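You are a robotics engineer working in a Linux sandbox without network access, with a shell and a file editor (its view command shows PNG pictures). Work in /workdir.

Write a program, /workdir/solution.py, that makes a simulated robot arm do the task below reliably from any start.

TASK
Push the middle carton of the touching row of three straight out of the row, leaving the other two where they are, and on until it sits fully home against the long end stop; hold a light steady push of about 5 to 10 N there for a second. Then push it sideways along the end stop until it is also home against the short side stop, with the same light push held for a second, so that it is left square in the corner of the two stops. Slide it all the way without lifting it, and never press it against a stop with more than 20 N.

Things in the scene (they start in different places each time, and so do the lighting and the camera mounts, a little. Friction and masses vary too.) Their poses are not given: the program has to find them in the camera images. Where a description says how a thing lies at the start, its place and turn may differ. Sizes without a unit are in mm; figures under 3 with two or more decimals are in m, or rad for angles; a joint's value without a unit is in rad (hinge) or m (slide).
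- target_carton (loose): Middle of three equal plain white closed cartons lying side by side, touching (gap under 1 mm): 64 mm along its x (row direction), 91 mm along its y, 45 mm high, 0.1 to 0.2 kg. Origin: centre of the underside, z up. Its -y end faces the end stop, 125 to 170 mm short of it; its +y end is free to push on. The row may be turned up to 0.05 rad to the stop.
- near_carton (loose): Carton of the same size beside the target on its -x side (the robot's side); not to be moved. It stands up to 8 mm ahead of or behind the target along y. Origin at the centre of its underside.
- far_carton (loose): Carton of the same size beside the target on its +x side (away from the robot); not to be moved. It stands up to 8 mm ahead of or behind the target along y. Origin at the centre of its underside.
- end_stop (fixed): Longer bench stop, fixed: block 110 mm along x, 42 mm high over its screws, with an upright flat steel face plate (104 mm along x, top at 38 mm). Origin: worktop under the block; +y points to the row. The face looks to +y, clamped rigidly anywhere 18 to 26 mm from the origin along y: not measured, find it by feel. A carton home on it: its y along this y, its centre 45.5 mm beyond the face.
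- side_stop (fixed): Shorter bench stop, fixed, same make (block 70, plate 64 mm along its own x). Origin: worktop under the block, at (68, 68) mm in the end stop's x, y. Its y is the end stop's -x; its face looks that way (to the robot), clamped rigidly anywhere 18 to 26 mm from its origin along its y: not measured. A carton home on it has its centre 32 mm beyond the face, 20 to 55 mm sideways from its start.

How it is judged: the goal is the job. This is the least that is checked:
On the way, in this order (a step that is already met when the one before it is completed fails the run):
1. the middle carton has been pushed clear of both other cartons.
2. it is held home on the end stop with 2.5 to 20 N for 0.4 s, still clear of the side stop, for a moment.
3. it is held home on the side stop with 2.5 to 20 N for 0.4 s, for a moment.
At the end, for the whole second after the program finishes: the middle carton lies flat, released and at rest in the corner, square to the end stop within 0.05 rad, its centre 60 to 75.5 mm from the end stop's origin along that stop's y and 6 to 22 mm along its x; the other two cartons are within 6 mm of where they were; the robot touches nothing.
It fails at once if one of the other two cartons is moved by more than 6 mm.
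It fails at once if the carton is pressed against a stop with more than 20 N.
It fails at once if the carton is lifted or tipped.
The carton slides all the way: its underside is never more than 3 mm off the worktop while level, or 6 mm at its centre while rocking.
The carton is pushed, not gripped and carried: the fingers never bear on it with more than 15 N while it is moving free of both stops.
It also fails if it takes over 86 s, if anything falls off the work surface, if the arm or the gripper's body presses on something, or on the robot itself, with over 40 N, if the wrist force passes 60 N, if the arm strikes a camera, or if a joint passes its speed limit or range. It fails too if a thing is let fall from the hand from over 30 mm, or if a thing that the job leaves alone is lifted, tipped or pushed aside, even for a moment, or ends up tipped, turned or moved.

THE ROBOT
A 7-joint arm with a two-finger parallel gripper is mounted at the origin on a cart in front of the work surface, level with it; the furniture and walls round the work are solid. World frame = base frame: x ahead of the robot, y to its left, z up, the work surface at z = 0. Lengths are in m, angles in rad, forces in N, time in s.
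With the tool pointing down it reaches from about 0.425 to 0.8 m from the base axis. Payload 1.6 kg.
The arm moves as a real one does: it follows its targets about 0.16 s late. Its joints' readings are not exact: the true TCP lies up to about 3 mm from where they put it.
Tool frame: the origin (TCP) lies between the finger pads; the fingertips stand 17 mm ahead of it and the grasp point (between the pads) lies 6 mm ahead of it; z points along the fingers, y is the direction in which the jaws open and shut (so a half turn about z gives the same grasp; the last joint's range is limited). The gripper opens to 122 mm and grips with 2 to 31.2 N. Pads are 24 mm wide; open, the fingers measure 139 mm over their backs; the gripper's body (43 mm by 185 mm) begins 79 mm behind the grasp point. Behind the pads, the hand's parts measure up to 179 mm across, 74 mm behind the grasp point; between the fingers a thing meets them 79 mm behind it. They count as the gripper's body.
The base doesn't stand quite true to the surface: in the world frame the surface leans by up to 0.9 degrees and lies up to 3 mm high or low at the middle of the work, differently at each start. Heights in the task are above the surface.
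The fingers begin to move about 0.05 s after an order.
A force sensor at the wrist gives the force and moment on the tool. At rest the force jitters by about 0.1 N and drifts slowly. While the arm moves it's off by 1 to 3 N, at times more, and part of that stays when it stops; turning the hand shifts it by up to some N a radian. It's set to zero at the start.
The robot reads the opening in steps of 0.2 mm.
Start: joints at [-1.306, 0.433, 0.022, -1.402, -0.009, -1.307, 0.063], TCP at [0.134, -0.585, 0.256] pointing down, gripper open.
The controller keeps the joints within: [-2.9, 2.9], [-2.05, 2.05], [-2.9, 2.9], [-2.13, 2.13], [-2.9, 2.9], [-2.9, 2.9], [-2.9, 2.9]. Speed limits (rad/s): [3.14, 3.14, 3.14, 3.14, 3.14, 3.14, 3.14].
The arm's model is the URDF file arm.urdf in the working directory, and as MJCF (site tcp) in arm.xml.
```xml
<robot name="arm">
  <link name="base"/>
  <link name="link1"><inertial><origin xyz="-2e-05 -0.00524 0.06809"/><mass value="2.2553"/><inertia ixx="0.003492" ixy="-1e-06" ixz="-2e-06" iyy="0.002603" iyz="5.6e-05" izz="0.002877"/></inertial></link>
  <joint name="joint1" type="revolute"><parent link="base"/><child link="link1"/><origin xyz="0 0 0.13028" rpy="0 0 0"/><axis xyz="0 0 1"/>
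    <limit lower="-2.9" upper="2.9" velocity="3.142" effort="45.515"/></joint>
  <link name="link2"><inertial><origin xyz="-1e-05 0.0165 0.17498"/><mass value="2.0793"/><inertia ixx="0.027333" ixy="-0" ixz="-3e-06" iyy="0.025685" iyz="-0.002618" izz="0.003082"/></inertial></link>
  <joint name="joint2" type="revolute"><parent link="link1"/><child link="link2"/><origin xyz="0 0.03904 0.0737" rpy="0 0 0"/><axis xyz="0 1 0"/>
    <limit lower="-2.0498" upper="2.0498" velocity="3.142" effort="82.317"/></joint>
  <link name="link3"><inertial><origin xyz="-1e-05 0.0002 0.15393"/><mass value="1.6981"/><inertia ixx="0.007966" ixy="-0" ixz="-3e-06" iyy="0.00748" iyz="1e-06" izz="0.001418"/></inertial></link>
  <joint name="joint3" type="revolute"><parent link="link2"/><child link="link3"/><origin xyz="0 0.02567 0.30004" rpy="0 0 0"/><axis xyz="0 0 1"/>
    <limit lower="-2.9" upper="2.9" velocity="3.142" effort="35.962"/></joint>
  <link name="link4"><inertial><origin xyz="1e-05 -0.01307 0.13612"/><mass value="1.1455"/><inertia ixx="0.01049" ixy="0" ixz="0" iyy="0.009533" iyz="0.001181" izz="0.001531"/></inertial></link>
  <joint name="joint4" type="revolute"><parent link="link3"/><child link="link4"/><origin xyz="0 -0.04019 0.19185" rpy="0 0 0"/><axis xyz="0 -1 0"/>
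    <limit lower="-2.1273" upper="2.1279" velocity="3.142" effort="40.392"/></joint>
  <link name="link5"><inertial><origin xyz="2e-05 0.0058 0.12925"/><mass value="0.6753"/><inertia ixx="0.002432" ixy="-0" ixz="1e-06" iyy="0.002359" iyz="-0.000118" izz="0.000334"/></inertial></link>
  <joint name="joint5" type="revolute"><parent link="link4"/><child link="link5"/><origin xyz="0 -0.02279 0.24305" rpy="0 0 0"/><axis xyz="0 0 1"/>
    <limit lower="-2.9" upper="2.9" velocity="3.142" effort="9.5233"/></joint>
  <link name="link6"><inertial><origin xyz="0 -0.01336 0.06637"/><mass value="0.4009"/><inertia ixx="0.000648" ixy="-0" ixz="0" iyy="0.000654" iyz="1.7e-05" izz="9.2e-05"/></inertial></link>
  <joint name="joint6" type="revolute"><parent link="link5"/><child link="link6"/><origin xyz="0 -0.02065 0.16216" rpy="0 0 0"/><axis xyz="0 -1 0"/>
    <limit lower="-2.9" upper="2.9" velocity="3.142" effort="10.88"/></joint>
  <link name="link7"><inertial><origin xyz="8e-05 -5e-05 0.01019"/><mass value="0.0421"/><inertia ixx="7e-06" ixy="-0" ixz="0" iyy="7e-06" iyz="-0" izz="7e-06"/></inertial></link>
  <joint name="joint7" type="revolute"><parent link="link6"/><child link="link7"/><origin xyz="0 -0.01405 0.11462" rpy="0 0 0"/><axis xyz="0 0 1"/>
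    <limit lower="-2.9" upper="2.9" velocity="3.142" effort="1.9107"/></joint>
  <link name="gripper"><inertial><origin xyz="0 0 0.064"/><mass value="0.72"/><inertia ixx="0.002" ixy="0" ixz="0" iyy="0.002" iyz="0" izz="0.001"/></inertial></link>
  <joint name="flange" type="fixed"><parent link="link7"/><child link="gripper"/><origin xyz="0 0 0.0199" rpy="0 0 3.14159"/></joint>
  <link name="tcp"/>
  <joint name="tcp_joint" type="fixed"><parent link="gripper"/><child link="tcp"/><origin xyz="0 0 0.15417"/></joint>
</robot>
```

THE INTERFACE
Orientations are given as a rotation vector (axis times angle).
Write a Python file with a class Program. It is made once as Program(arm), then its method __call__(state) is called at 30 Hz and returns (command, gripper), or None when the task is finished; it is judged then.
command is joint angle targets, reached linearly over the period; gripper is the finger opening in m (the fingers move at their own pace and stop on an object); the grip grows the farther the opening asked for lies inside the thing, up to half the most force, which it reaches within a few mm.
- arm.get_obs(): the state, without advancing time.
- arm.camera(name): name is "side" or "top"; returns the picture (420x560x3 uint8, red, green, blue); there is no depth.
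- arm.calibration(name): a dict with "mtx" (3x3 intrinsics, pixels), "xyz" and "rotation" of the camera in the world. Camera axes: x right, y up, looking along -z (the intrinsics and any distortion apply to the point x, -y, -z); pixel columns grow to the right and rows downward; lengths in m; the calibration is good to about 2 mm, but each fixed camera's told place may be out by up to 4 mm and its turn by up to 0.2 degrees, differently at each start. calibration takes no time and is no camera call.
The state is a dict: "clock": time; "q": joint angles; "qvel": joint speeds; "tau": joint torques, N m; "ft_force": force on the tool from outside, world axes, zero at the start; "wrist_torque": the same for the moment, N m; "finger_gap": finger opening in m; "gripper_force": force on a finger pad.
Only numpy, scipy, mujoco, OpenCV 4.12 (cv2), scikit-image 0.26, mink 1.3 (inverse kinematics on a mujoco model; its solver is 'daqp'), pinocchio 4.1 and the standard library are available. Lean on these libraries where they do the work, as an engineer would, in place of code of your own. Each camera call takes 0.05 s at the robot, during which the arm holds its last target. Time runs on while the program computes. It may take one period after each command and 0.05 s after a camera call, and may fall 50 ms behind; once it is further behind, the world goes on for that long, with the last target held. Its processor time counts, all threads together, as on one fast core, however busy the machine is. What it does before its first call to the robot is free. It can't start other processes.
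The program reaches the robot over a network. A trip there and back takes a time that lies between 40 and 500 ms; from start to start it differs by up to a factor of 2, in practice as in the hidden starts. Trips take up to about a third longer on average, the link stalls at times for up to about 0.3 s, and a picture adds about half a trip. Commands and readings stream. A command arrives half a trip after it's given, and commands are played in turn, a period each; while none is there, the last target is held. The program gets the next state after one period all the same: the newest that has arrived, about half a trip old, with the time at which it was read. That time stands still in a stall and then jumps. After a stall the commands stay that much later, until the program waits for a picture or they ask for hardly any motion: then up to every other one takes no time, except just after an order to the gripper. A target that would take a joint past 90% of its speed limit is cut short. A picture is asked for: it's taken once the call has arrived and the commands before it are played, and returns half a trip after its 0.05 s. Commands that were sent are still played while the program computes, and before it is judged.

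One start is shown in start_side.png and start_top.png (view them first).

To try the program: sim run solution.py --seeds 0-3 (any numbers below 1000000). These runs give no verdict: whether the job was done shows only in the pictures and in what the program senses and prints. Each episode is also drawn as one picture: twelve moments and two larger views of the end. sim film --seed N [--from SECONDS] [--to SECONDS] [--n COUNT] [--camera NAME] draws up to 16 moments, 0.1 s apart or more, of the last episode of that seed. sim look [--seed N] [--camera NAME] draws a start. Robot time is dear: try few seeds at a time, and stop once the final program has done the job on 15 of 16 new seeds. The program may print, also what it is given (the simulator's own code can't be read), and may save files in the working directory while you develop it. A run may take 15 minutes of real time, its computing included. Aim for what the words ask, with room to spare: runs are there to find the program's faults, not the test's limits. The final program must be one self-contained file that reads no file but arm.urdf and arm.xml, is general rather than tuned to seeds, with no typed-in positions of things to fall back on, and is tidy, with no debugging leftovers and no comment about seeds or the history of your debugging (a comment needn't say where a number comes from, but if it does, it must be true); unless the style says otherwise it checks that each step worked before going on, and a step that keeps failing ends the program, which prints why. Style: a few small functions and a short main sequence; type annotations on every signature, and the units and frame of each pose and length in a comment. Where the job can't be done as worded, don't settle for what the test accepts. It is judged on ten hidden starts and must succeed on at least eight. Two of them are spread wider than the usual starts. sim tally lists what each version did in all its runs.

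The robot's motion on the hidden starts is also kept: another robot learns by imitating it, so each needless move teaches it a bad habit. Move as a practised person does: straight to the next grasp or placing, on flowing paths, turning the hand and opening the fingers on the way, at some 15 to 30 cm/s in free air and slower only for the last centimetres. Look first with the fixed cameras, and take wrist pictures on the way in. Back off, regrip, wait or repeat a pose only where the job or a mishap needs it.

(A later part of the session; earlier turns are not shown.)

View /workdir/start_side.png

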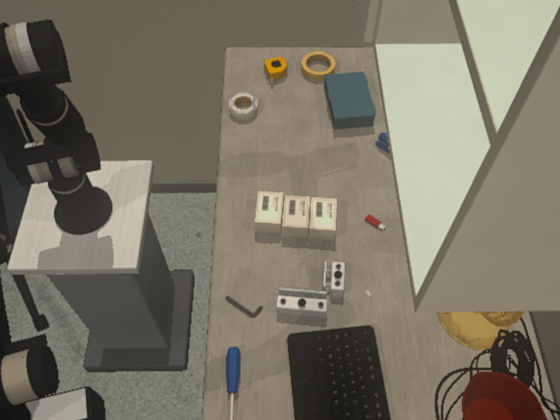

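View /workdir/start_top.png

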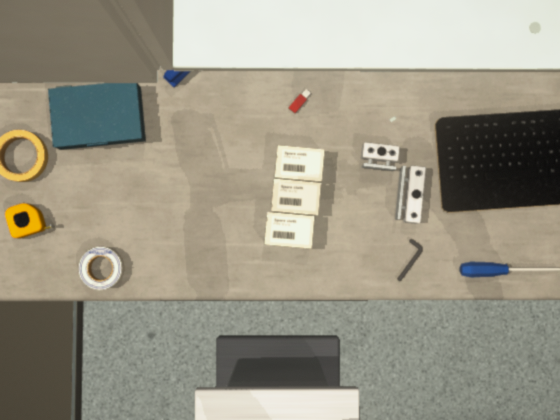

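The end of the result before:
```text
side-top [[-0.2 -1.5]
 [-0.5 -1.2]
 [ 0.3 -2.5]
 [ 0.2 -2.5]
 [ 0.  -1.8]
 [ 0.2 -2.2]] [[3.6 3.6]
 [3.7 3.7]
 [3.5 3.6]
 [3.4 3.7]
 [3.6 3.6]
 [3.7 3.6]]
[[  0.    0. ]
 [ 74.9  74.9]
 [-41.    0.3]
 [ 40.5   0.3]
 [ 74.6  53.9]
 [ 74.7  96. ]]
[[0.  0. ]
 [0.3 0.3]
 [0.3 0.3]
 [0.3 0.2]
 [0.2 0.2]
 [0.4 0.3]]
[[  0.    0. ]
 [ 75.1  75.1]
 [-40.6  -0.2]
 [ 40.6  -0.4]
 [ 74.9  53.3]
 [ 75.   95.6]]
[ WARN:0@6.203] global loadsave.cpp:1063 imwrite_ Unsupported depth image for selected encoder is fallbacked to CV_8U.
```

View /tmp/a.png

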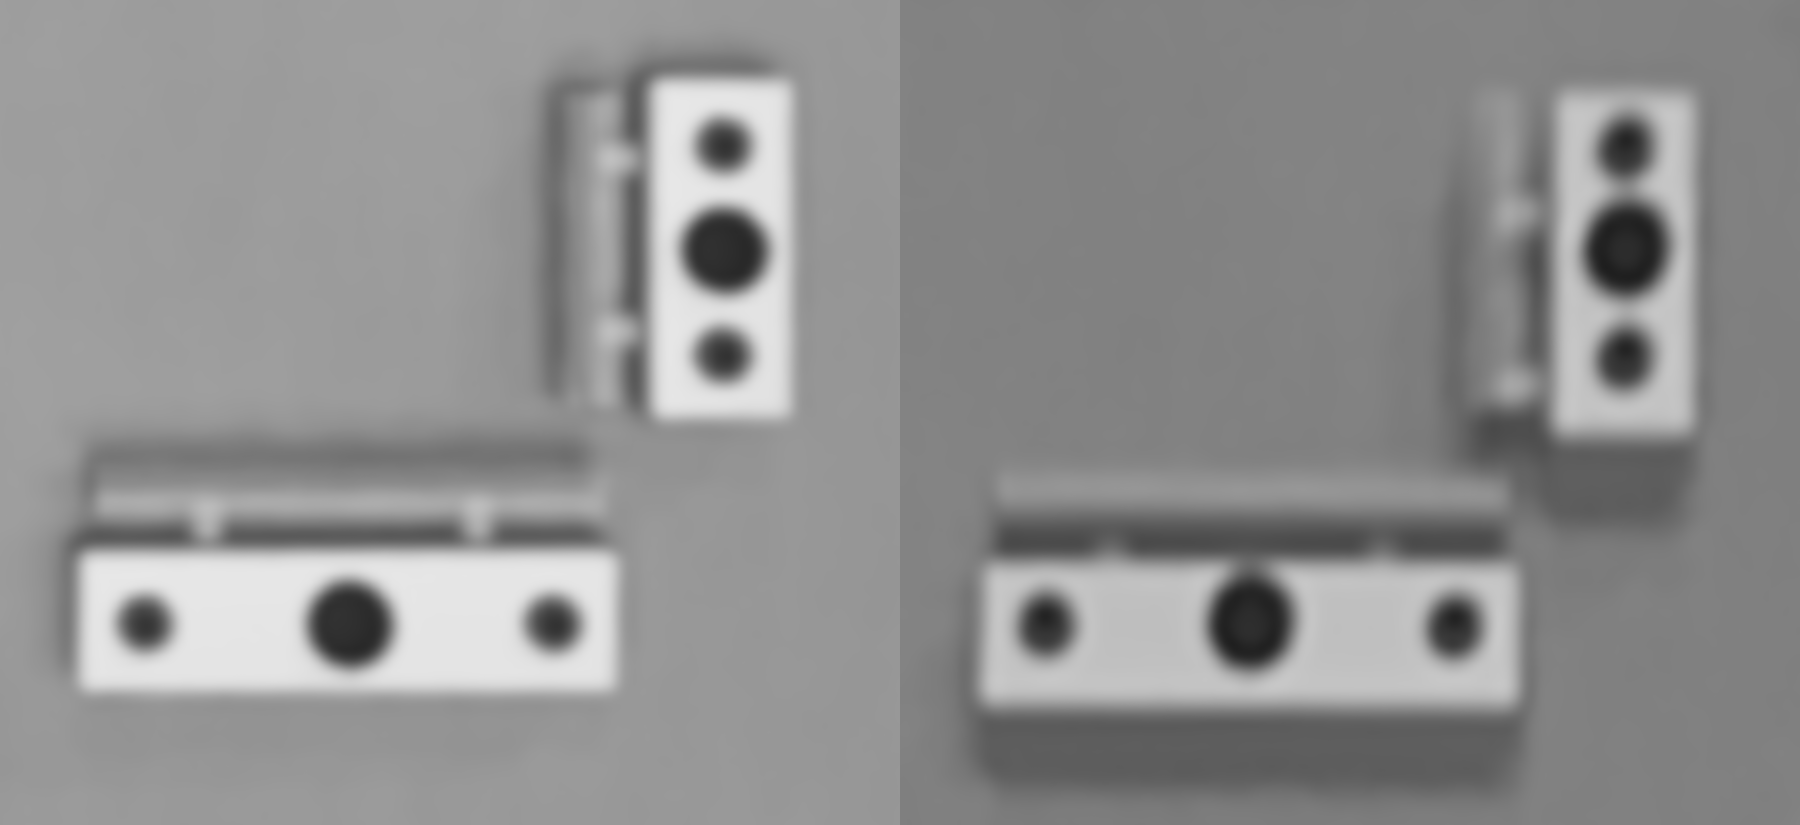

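```bash
cd /workdir; cat > dev/vision.py <<'E'
from typing import NamedTuple
import cv2
import numpy as np
from scipy.optimize import minimize
from scipy.ndimage import map_coordinates
from scipy.spatial.transform import Rotation

CARTON_W, CARTON_L, CARTON_H = 0.064, 0.091, 0.045
PITCH = 0.0645
SCREW_Z = 0.037
SCREWS = [(0.0, -0.007, 0.009), (-0.041, -0.007, 0.0055), (0.041, -0.007, 0.0055),
          (0.075, 0.068, 0.009), (0.075, 0.047, 0.0055), (0.075, 0.089, 0.0055)]
BLOCKS = [(0.0, -0.007, 0.110, 0.030), (0.075, 0.068, 0.030, 0.070)]
PIXEL = 0.002

class Failure(Exception):
    pass

class View(NamedTuple):
    grey: np.ndarray
    calibration: dict

def place(pose, points):
    c, s = np.cos(pose[2]), np.sin(pose[2])
    return np.asarray(points) @ np.array([[c, s], [-s, c]]) + pose[:2]

def local(pose, points):
    c, s = np.cos(pose[2]), np.sin(pose[2])
    return (np.asarray(points) - pose[:2]) @ np.array([[c, -s], [s, c]])

def pixels(view, points, z):
    cal = view.calibration
    world = np.concatenate([points, np.full_like(points[..., :1], z)], axis=-1)
    ray = (world - cal["xyz"]) @ Rotation.from_rotvec(cal["rotation"]).as_matrix() * [1, -1, -1]
    image = ray @ cal["mtx"].T
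    return image[..., :2] / image[..., 2:]

def grid(low, high):
    return np.dstack(np.meshgrid(*(np.arange(a, b, PIXEL) for a, b in zip(low, high))))

def search(view, draw, z, frame, low, high, turns):
    pass
E
cat > dev/vision.py <<'E'
from typing import NamedTuple

import cv2
import numpy as np
from scipy.ndimage import map_coordinates
from scipy.optimize import minimize
from scipy.spatial.transform import Rotation

# Lengths are in m, angles in rad, forces in N and times in s throughout.
# A "pose" is (x, y, yaw) on the worktop, in the world frame.

CARTON_W, CARTON_L, CARTON_H = 0.064, 0.091, 0.045  # m along the carton's x, y, z
PITCH = 0.0645  # m between carton centres along the row
# Both stops seen from above, m in the end stop's frame.
BLOCKS = ((0.0, -0.007, 0.110, 0.030), (0.075, 0.068, 0.030, 0.070))  # x, y, size x, size y
SCREWS = ((0.0, -0.007, 0.009), (-0.041, -0.007, 0.0055), (0.041, -0.007, 0.0055),
          (0.075, 0.068, 0.009), (0.075, 0.047, 0.0055), (0.075, 0.089, 0.0055))  # x, y, radius
SCREW_Z = 0.037  # m above the worktop
PIXEL = 0.002  # m of worktop per pixel of a rectified picture


class Failure(Exception):
    """A step did not work; the message says why."""


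class View(NamedTuple):
    grey: np.ndarray
    calibration: dict


def place(pose: np.ndarray, points: np.ndarray) -> np.ndarray:
    """Points (..., 2), m, from the frame of the pose to the world."""
    c, s = np.cos(pose[2]), np.sin(pose[2])
    return np.asarray(points) @ np.array([[c, s], [-s, c]]) + pose[:2]


def local(pose: np.ndarray, points: np.ndarray) -> np.ndarray:
    """Points (..., 2), m, from the world to the frame of the pose."""
    c, s = np.cos(pose[2]), np.sin(pose[2])
    return (np.asarray(points) - pose[:2]) @ np.array([[c, -s], [s, c]])


def plane_to_image(view: View, pose: np.ndarray, z: float) -> np.ndarray:
    """Homography from (x, y), m in the frame of the pose at height z, to pixels."""
    cal = view.calibration
    plane = Rotation.from_euler("z", pose[2]).as_matrix()
    plane[:, 2] = np.array([pose[0], pose[1], z]) - cal["xyz"]
    return cal["mtx"] @ np.diag([1, -1, -1]) @ Rotation.from_rotvec(cal["rotation"]).as_matrix().T @ plane


def rectify(view: View, pose: np.ndarray, z: float, half: np.ndarray) -> np.ndarray:
    """The plane at height z seen from straight above, reaching half (x, y), m, round the pose."""
    scale = np.array([[PIXEL, 0, -half[0]], [0, PIXEL, -half[1]], [0, 0, 1]])
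    size = tuple(int(round(2 * h / PIXEL)) + 1 for h in half)
    return cv2.warpPerspective(view.grey, plane_to_image(view, pose, z) @ scale, size,
                               flags=cv2.INTER_LINEAR | cv2.WARP_INVERSE_MAP, borderMode=cv2.BORDER_REPLICATE)


def draw(half: tuple, boxes: tuple, spots: tuple = ()) -> np.ndarray:
    """Template of bright boxes and dark spots, reaching half (x, y), m, round their frame's origin."""
    x, y = np.meshgrid(*(np.arange(-h, h + PIXEL / 2, PIXEL) for h in half))
    image = np.zeros(x.shape, np.float32)
    for cx, cy, width, length in boxes:
        image[(abs(x - cx) < width / 2) & (abs(y - cy) < length / 2)] = 1
    for cx, cy, radius in spots:
        image[np.hypot(x - cx, y - cy) < radius] = -1.5
    return cv2.GaussianBlur(image, (0, 0), 0.8)


def match(view: View, template: np.ndarray, z: float, guess: np.ndarray, reach: tuple,
          turns: np.ndarray) -> tuple[float, np.ndarray]:
    """Best correlation and pose of a template within reach (x, y), m, and turns, rad, of a guessed pose."""
    half = (np.array(template.shape[::-1]) - 1) * PIXEL / 2 + reach
    found = []
    for turn in turns:
        pose = guess + [0, 0, turn]
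        scores = cv2.matchTemplate(rectify(view, pose, z, half), template, cv2.TM_CCOEFF_NORMED)
        _, score, _, at = cv2.minMaxLoc(scores)
        found.append((score, np.append(place(pose, np.array(at) * PIXEL - reach), pose[2])))
    return max(found, key=lambda item: item[0])


def outline(width: float, length: float) -> np.ndarray:
    """Points (n, 2), m, along the sides of a rectangle round the origin."""
    t = np.linspace(-0.4, 0.4, 20)[:, None]
    return np.vstack([t * [width, 0] + [0, side * length] for side in (-0.5, 0.5)]
                     + [t * [0, length] + [side * width, 0] for side in (-0.5, 0.5)])


def refine(view: View, bright: np.ndarray, dark: np.ndarray, z: float, guess: np.ndarray) -> np.ndarray:
    """The pose near the guess with the most contrast between two sets of points (n, 2), m in its frame."""
    points = np.vstack([bright, dark])
    to_image = plane_to_image(view, np.zeros(3), z)
    unit = np.array([0.001, 0.001, 0.01])

    def cost(step: np.ndarray) -> float:
        at = cv2.perspectiveTransform(place(guess + step * unit, points)[None], to_image)[0]
        grey = map_coordinates(view.grey, at.T[::-1], order=1, mode="nearest")
        return grey[len(bright):].mean() - grey[:len(bright)].mean()

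    options = {"initial_simplex": np.vstack([np.zeros(3), 1.5 * np.eye(3)]), "xatol": 0.05, "fatol": 0.05}
    return guess + minimize(cost, np.zeros(3), method="Nelder-Mead", options=options).x * unit


def find_stops(view: View, guess: np.ndarray, reach: tuple, turns: np.ndarray) -> np.ndarray:
    """Pose of the end stop, from the six dark screws on the two blocks."""
    score, pose = match(view, draw((0.1, 0.11), BLOCKS, SCREWS), SCREW_Z, guess, reach, turns)
    print('stop score %.2f'%score, end=' ')
    angles = np.linspace(0, 2 * np.pi, 16, endpoint=False)
    circle = np.c_[np.cos(angles), np.sin(angles)]
    around, within = (np.vstack([circle * (r + rim) + [x, y] for x, y, r in SCREWS]) for rim in (0.002, -0.002))
    return refine(view, around, within, SCREW_Z, pose)


def find_cartons(view: View, stop: np.ndarray) -> np.ndarray:
    """Poses (3, 3) of the near, middle and far carton at the start."""
    row = [(i * PITCH, 0, CARTON_W - 0.002, CARTON_L) for i in (-1, 0, 1)]
    guess = np.append(place(stop, [-0.024, 0.215]), stop[2])
    score, pose = match(view, draw((0.11, 0.06), row), CARTON_H, guess, (0.05, 0.07), np.linspace(-0.09, 0.09, 7))
    print('row score %.2f'%score, end=' ')
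    return np.array([fit_carton(view, np.append(place(pose, box[:2]), pose[2])) for box in row])


def fit_carton(view, guess):
    score, pose = match(view, draw((0.034, 0.056), [(0, 0, CARTON_W - 0.002, CARTON_L)]), CARTON_H, guess, (0.002, 0.014), [0])
    return refine(view, outline(CARTON_W - 0.005, CARTON_L - 0.004), outline(CARTON_W + 0.001, CARTON_L + 0.004), CARTON_H, pose)
E
cat > dev/testv.py <<'E'
import sys; sys.path.insert(0,'dev')
from vision import *
import pickle,glob,time
cv2.setNumThreads(1)
np.set_printoptions(precision=1,suppress=True,linewidth=200)
for f in sorted(glob.glob('data/cap*')):
    D=pickle.load(open(f,'rb')); t=time.process_time()
    V=[View(D[n][0].mean(2,dtype='f'),D[n][1]) for n in('top','side')]
    s0=find_stops(V[0],np.array([.55,-.05,0]),(.2,.3),np.linspace(-.4,.4,11))
    s1=find_stops(V[1],s0,(.02,.02),[0])
    c=[find_cartons(v,s) for v,s in zip(V,(s0,s1))]
    print('%.2f'%(time.process_time()-t),s0*1000,(s1-s0)*1000)
    for cc,s in zip(c,(s0,s1)): print('    ',local(s,cc[1,:2])*1000,(cc[:,2]-s[2])*1000,local(cc[1],cc[[0,2],:2]).ravel()*1000)
E
python dev/testv.py
```

```text
stop score 0.61 stop score 0.76 row score 0.77 row score 0.75 0.09 [ 552.8 -203.   108.4] [ 4.3 -8.5 -4.9]
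     [-21.2 199.9] [0.6 2.2 3. ] [-65.1   4.6  65.1  -1.5]
     [-21.8 200.4] [2.8 2.1 5.4] [-65.3   4.9  65.1  -1.7]
stop score 0.57 stop score 0.73 row score 0.75 row score 0.76 0.09 [ 508.8 -226.5 -119.9] [-4.7  1.7  5.6]
     [-22.4 228.3] [-47.1 -49.9 -50.1] [-65.2  -7.7  65.3   0.7]
     [-21.7 229.6] [-53.6 -53.1 -49.7] [-65.3  -7.3  65.2   0.5]
stop score 0.65 stop score 0.70 row score 0.77 row score 0.81 0.08 [ 528.9 -173.5 -101.7] [-0.3  1.8  9.1]
     [-27.3 220.5] [-31.9 -32.5 -35.5] [-65.1   2.7  65.3   3. ]
     [-26.  222.3] [-30.6 -42.4 -26.4] [-65.3   2.2  64.8   3.2]
stop score 0.83 stop score 0.71 row score 0.76 row score 0.77 0.09 [ 581.8 -176.2   16.8] [ 1.3 -0.6  4.4]
     [-19.6 203.4] [-4.6  7.8  6.7] [-65.    1.6  65.3   2.3]
     [-18.2 202.5] [-0.2  0.1 -1.9] [-65.    0.7  65.2   3. ]
stop score 0.75 stop score 0.76 row score 0.74 row score 0.74 0.09 [ 571.2 -157.6  -28.2] [ 2.5  4.5 -4.1]
     [-19.6 204.1] [29.7 27.4 33.6] [-65.    7.3  65.6  -4.6]
     [-19.4 204.5] [30.2 30.5 29.1] [-65.5   7.7  65.4  -4.8]
stop score 0.39 stop score 0.52 row score 0.69 row score 0.72 0.08 [ 543.2 -239.4  -55.3] [ 0.3 -2.6  9. ]
     [-31.  228.3] [-30.6 -25.2 -23.4] [-64.7   7.6  65.1   0.1]
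     [-30.  231.8] [-25.7 -39.7 -23.3] [-65.4   6.2  65.7  -0.4]
stop score 0.69 stop score 0.74 row score 0.67 row score 0.74 0.08 [ 496.3 -192.3 -102.4] [ 3.3 -1.8  2.4]
     [-15.7 217. ] [-3.1 -5.  -2.3] [-64.9   4.6  65.    6.9]
     [-16.3 216.8] [ 6.6  7.8 -5.1] [-65.4   5.3  65.7   5.7]
stop score 0.84 stop score 0.70 row score 0.75 row score 0.75 0.08 [544.8 -60.1 -62.9] [-3.7  1.2  2.9]
     [-17.4 214.4] [-18.5 -23.8 -21.4] [-65.2  -0.9  65.4   4.8]
     [-16.8 215.8] [-29.2 -13.1 -16.9] [-65.3  -0.5  65.1   3.8]
stop score 0.68 stop score 0.87 row score 0.73 row score 0.73 0.07 [ 516.2 -201.7  -84.9] [-1.5  3.2  1.3]
     [-24.  228.1] [-18.6 -17.3 -15. ] [-65.1   4.1  65.2   3.9]
     [-24.3 230. ] [-16.6 -17.1 -14.2] [-65.4   4.6  65.3   3.5]
stop score 0.50 stop score 0.77 row score 0.69 row score 0.76 0.08 [ 561.1 -218.5   70.6] [ 1.4 -5.4 -4.7]
     [-29.4 214.8] [-23.4 -24.  -28.4] [-65.   -4.6  65.1   1.3]
     [-30.2 214. ] [-21.7 -27.4 -24.6] [-65.1  -4.8  65.3   1.7]
stop score 0.62 stop score 0.67 row score 0.79 row score 0.77 0.07 [ 510.4 -155.  -114. ] [7.8 1.6 2.8]
     [-14.6 218.8] [ 0.1  0.5 -0.5] [-64.9  -3.8  65.    0.4]
     [-14.7 218.2] [ 10.5  17.4 -11.5] [-65.3  -2.9  65.3  -0.5]
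stop score 0.76 stop score 0.71 row score 0.75 row score 0.77 0.07 [ 563.  -149.3   67.8] [-8.4  0.4  1. ]
     [-30.1 213.5] [-56.9 -47.5 -56.5] [-65.3   5.1  64.8   3.4]
     [-30.9 212.7] [-38.2 -43.6 -47.7] [-65.1   6.   65.2   3. ]
stop score 0.78 stop score 0.81 row score 0.74 row score 0.75 0.08 [ 556.1 -171.9  -81.7] [-3.  -0.1 10.1]
     [-16.4 225.8] [6.8 3.4 6.2] [-65.   -4.2  65.2   7. ]
     [-15.6 224.7] [15.2 13.6 17.5] [-65.   -3.7  65.9   6.7]
stop score 0.68 stop score 0.79 row score 0.70 row score 0.76 0.08 [ 552.2 -189.5   89. ] [ 0.5 -6.7  2. ]
     [-24.2 216.8] [-46.1 -44.7 -47.4] [-65.1   3.7  65.2   2.7]
     [-23.5 215.9] [-50.  -49.7 -47.2] [-65.2   3.3  65.    3.1]
stop score 0.78 stop score 0.83 row score 0.75 row score 0.76 0.08 [ 498.7 -152.1  -58.2] [-4.7 -0.  -1.9]
     [-15.4 229.8] [39.  38.9 37.8] [-65.   -0.1  65.   -7.2]
     [-15.8 230.5] [23.9 19.5 31.1] [-65.1  -1.3  65.3  -5.6]
stop score 0.65 stop score 0.74 row score 0.70 row score 0.74 0.08 [ 495.4 -124.5 -106.3] [-0.9 -4.6  2.8]
     [-22.9 228.9] [32.6 32.  31.9] [-64.8   7.   65.1  -4.2]
     [-21.8 229.2] [33.6 26.9 32.4] [-65.6   6.6  64.9  -3.2]
stop score 0.65 stop score 0.69 row score 0.72 row score 0.75 0.08 [ 503.5 -169.3  -35.3] [ 2.9  1.7 -1.9]
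     [-31.1 224.6] [32.7 26.5 14.5] [-65.7   3.7  65.3  -6.4]
     [-31.6 223.7] [32.1 31.8 29.9] [-64.8   2.7  64.9  -6. ]
stop score 0.69 stop score 0.78 row score 0.76 row score 0.74 0.08 [ 520.8 -204.3  -33. ] [ 0.7 -7.3  4.7]
     [-18.8 200.2] [12.9 -2.9 12.4] [-64.9   6.9  65.1   2.5]
     [-17.5 200.4] [10.1  6.5 12.8] [-65.2   9.1  64.9   2.1]
stop score 0.81 stop score 0.73 row score 0.71 row score 0.75 0.07 [ 511.1 -161.5 -101.3] [-2.7 -0.   8.1]
     [-23.8 203.7] [24.6 22.1 23.1] [-65.    5.9  65.1   3. ]
     [-22.8 204.9] [30.3 18.1  5.3] [-64.9   5.8  65.    3.1]
stop score 0.82 stop score 0.85 row score 0.76 row score 0.77 0.07 [ 533.3  -43.4 -105.1] [-0.1 -5.4  7.6]
     [-26.5 227.1] [-5.8 -9.8 -6.4] [-65.1   1.5  65.2  -0.5]
     [-25.4 228.3] [ -5.2   5.3 -29. ] [-65.4   2.5  65.4  -1.4]
```

```bash
cd /workdir; cat > dev/show.py <<'E'
import numpy as np, mujoco, mink, cv2
from scipy.spatial.transform import Rotation as R
class Program:
    def __init__(self, arm):
        self.arm=arm; self.m=mujoco.MjModel.from_xml_path('arm.xml'); self.c=mink.Configuration(self.m); self.g=None
    def ik(self,p,r):
        t=mink.FrameTask('tcp','site',1,1); t.set_target(mink.SE3.from_rotation_and_translation(mink.SO3.from_matrix(r.as_matrix()),p))
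        for i in range(4): self.c.integrate_inplace(mink.solve_ik(self.c,[t],1.,'daqp',1e-5),1.)
        return self.c.q.copy()
    def run(self,s):
        self.c.update(s['q']); T=self.c.get_transform_frame_to_world('tcp','site'); print(T.as_matrix())
        p=T.translation(); r=R.from_matrix(T.rotation().as_matrix())
        for k,(p1,dr) in enumerate([(np.array([.45,-.3,.3]),R.from_rotvec([0,0,-.25])),(np.array([.42,-.35,.5]),R.from_rotvec([.9,0,0]))]):
            for u in np.linspace(0,1,75):
                u=u*u*(3-2*u); q=self.ik(p+(p1-p)*u,R.from_rotvec(dr.as_rotvec()*u)*r); yield q,.02
            p=p1;r=dr*r
            for i in range(10): yield q,.02
            cv2.imwrite(f'/workdir/pics/g{k}.png',self.arm.camera('side')[...,::-1])
    def __call__(self,s):
        self.g=self.g or self.run(s)
        return next(self.g,None)
E
sim run dev/show.py --seeds 0; ls pics
```

```text
seed 0: ran (7.51 s)
  peaks (forces smoothed over 0.04 s; joint_speed as a share of its limit): {'wrist_N': 0.65, 'joint_speed': 0.21}
  printed:
    [[ 0.222676   -0.9748788   0.00516984  0.13724558]
     [-0.9748719  -0.22263369  0.00768259 -0.58164838]
     [-0.00633862 -0.00675066 -0.99995712  0.2521034 ]
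     [ 0.          0.          0.          1.        ]]
seed 0 drawn, picture: /workdir/pics/film_21_0.png
1 run
film_21_0.png
g0.png
g1.png
look_1.png
```

View /workdir/pics/film_21_0.png

```bash
cd /workdir; python -c "
import cv2,numpy as np
cv2.imwrite('/tmp/g.png',np.hstack([cv2.resize(cv2.imread(f'pics/g{k}.png')[80:420,140:420],None,fx=3,fy=3,interpolation=cv2.INTER_CUBIC) for k in (0,1)]))"; sim film --seed 0 --camera x
```

View /tmp/g.png

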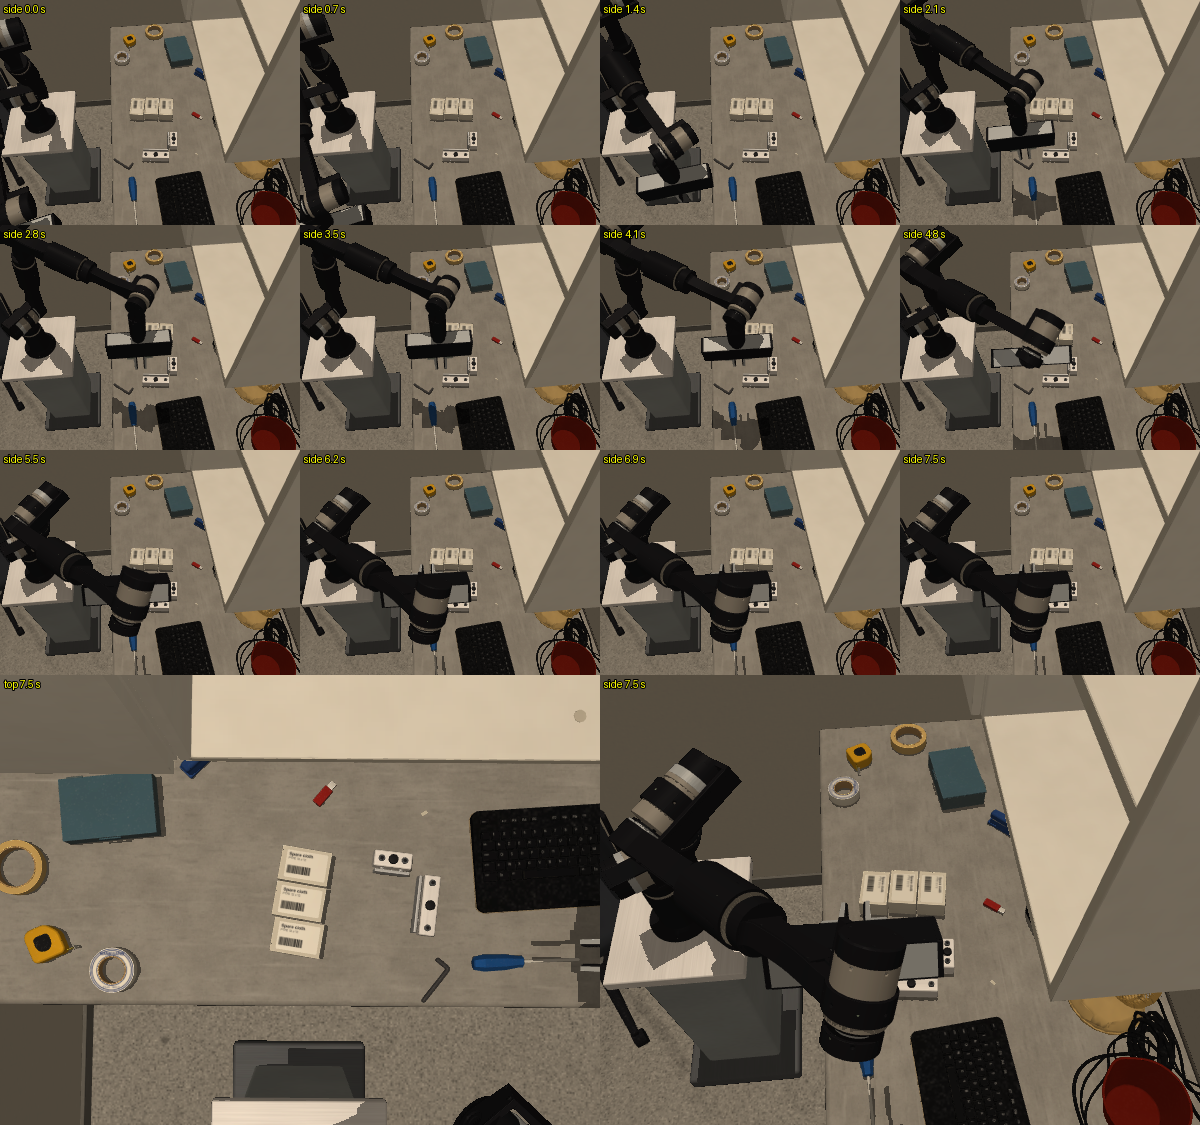

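```text
refused: cameras: side, top
```

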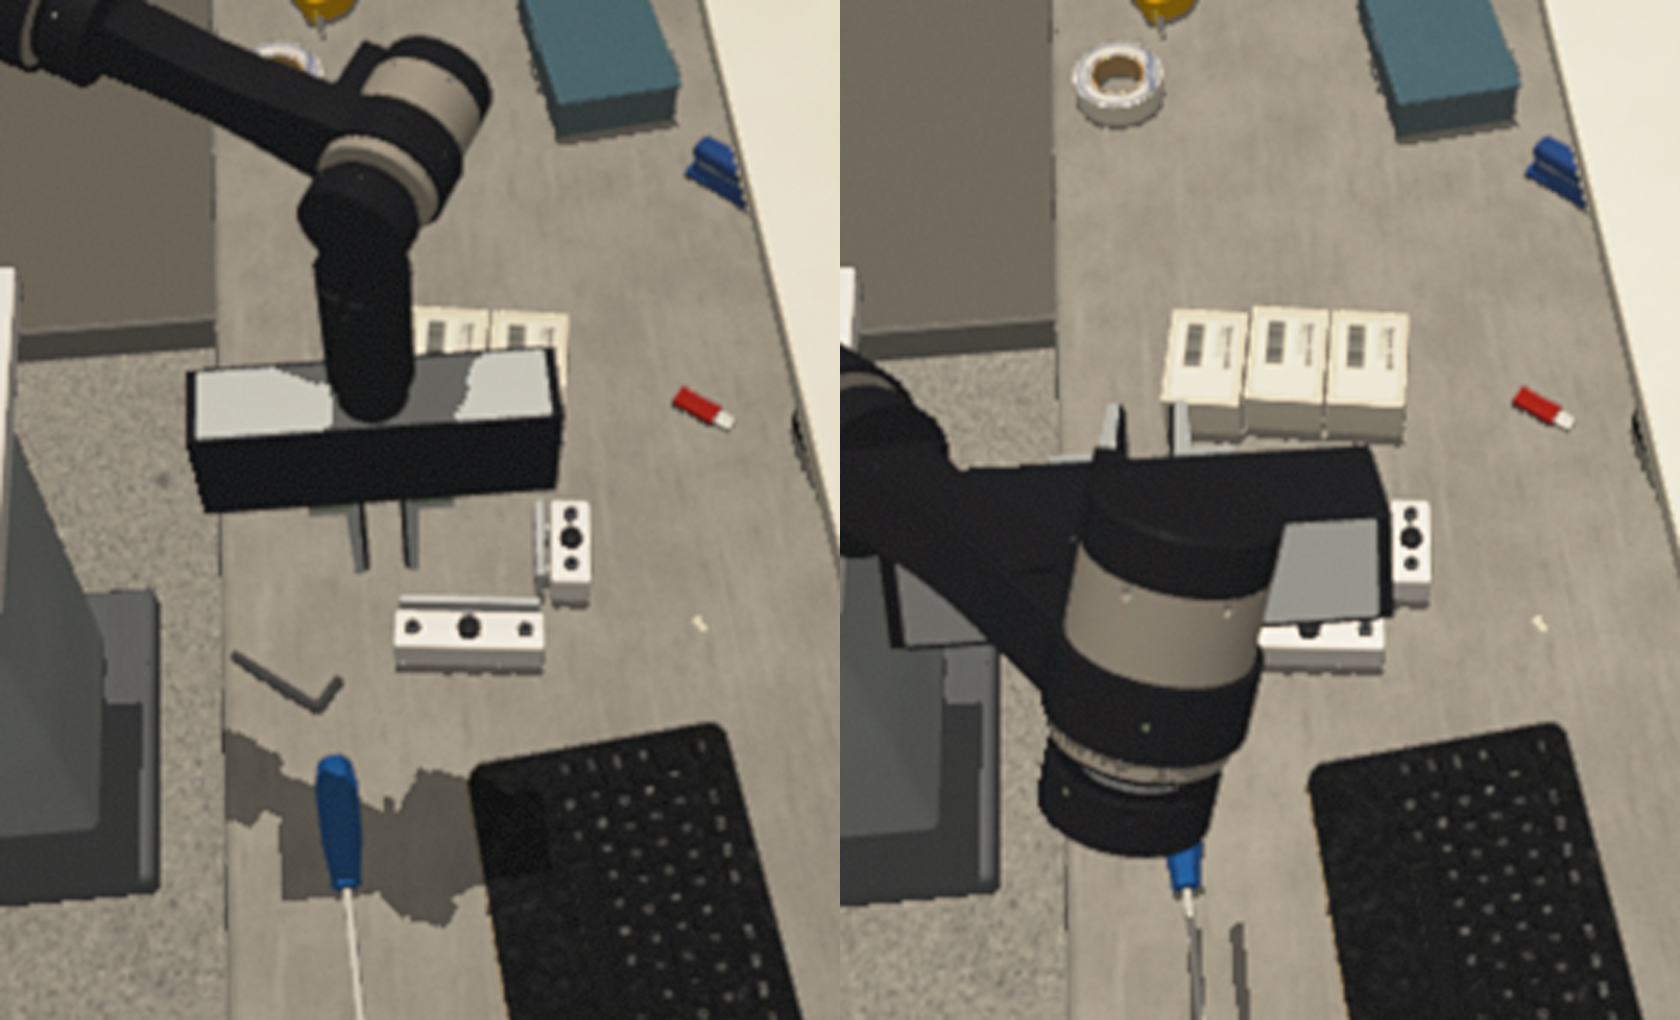

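```bash
cd /workdir; sed -i 's/for k,(p1,dr) in enumerate(.*/for k,(p1,dr) in enumerate([(np.array([.45,-.40,.5]),R.from_rotvec([-.9,0,0])*R.from_rotvec([0,0,-.225])),(np.array([.45,-.40,.5]),R.from_rotvec(np.array([0,-.783,-.622])*1.57))]):/' dev/show.py; sim run dev/show.py --seeds 0;  python -c "
import cv2,numpy as np
cv2.imwrite('/tmp/g.png',np.hstack([cv2.resize(cv2.imread(f'pics/g{k}.png')[120:320,200:360],None,fx=5,fy=5,interpolation=cv2.INTER_CUBIC) for k in (0,1)]))"
```

View /tmp/g.png

```text
seed 0: ran (7.51 s)
  peaks (forces smoothed over 0.04 s; joint_speed as a share of its limit): {'wrist_N': 0.73, 'joint_speed': 0.81}
  printed:
    [[ 0.222676   -0.9748788   0.00516984  0.13724558]
     [-0.9748719  -0.22263369  0.00768259 -0.58164838]
     [-0.00633862 -0.00675066 -0.99995712  0.2521034 ]
     [ 0.          0.          0.          1.        ]]
seed 0 drawn, picture: /workdir/pics/film_22_0.png
1 run
```

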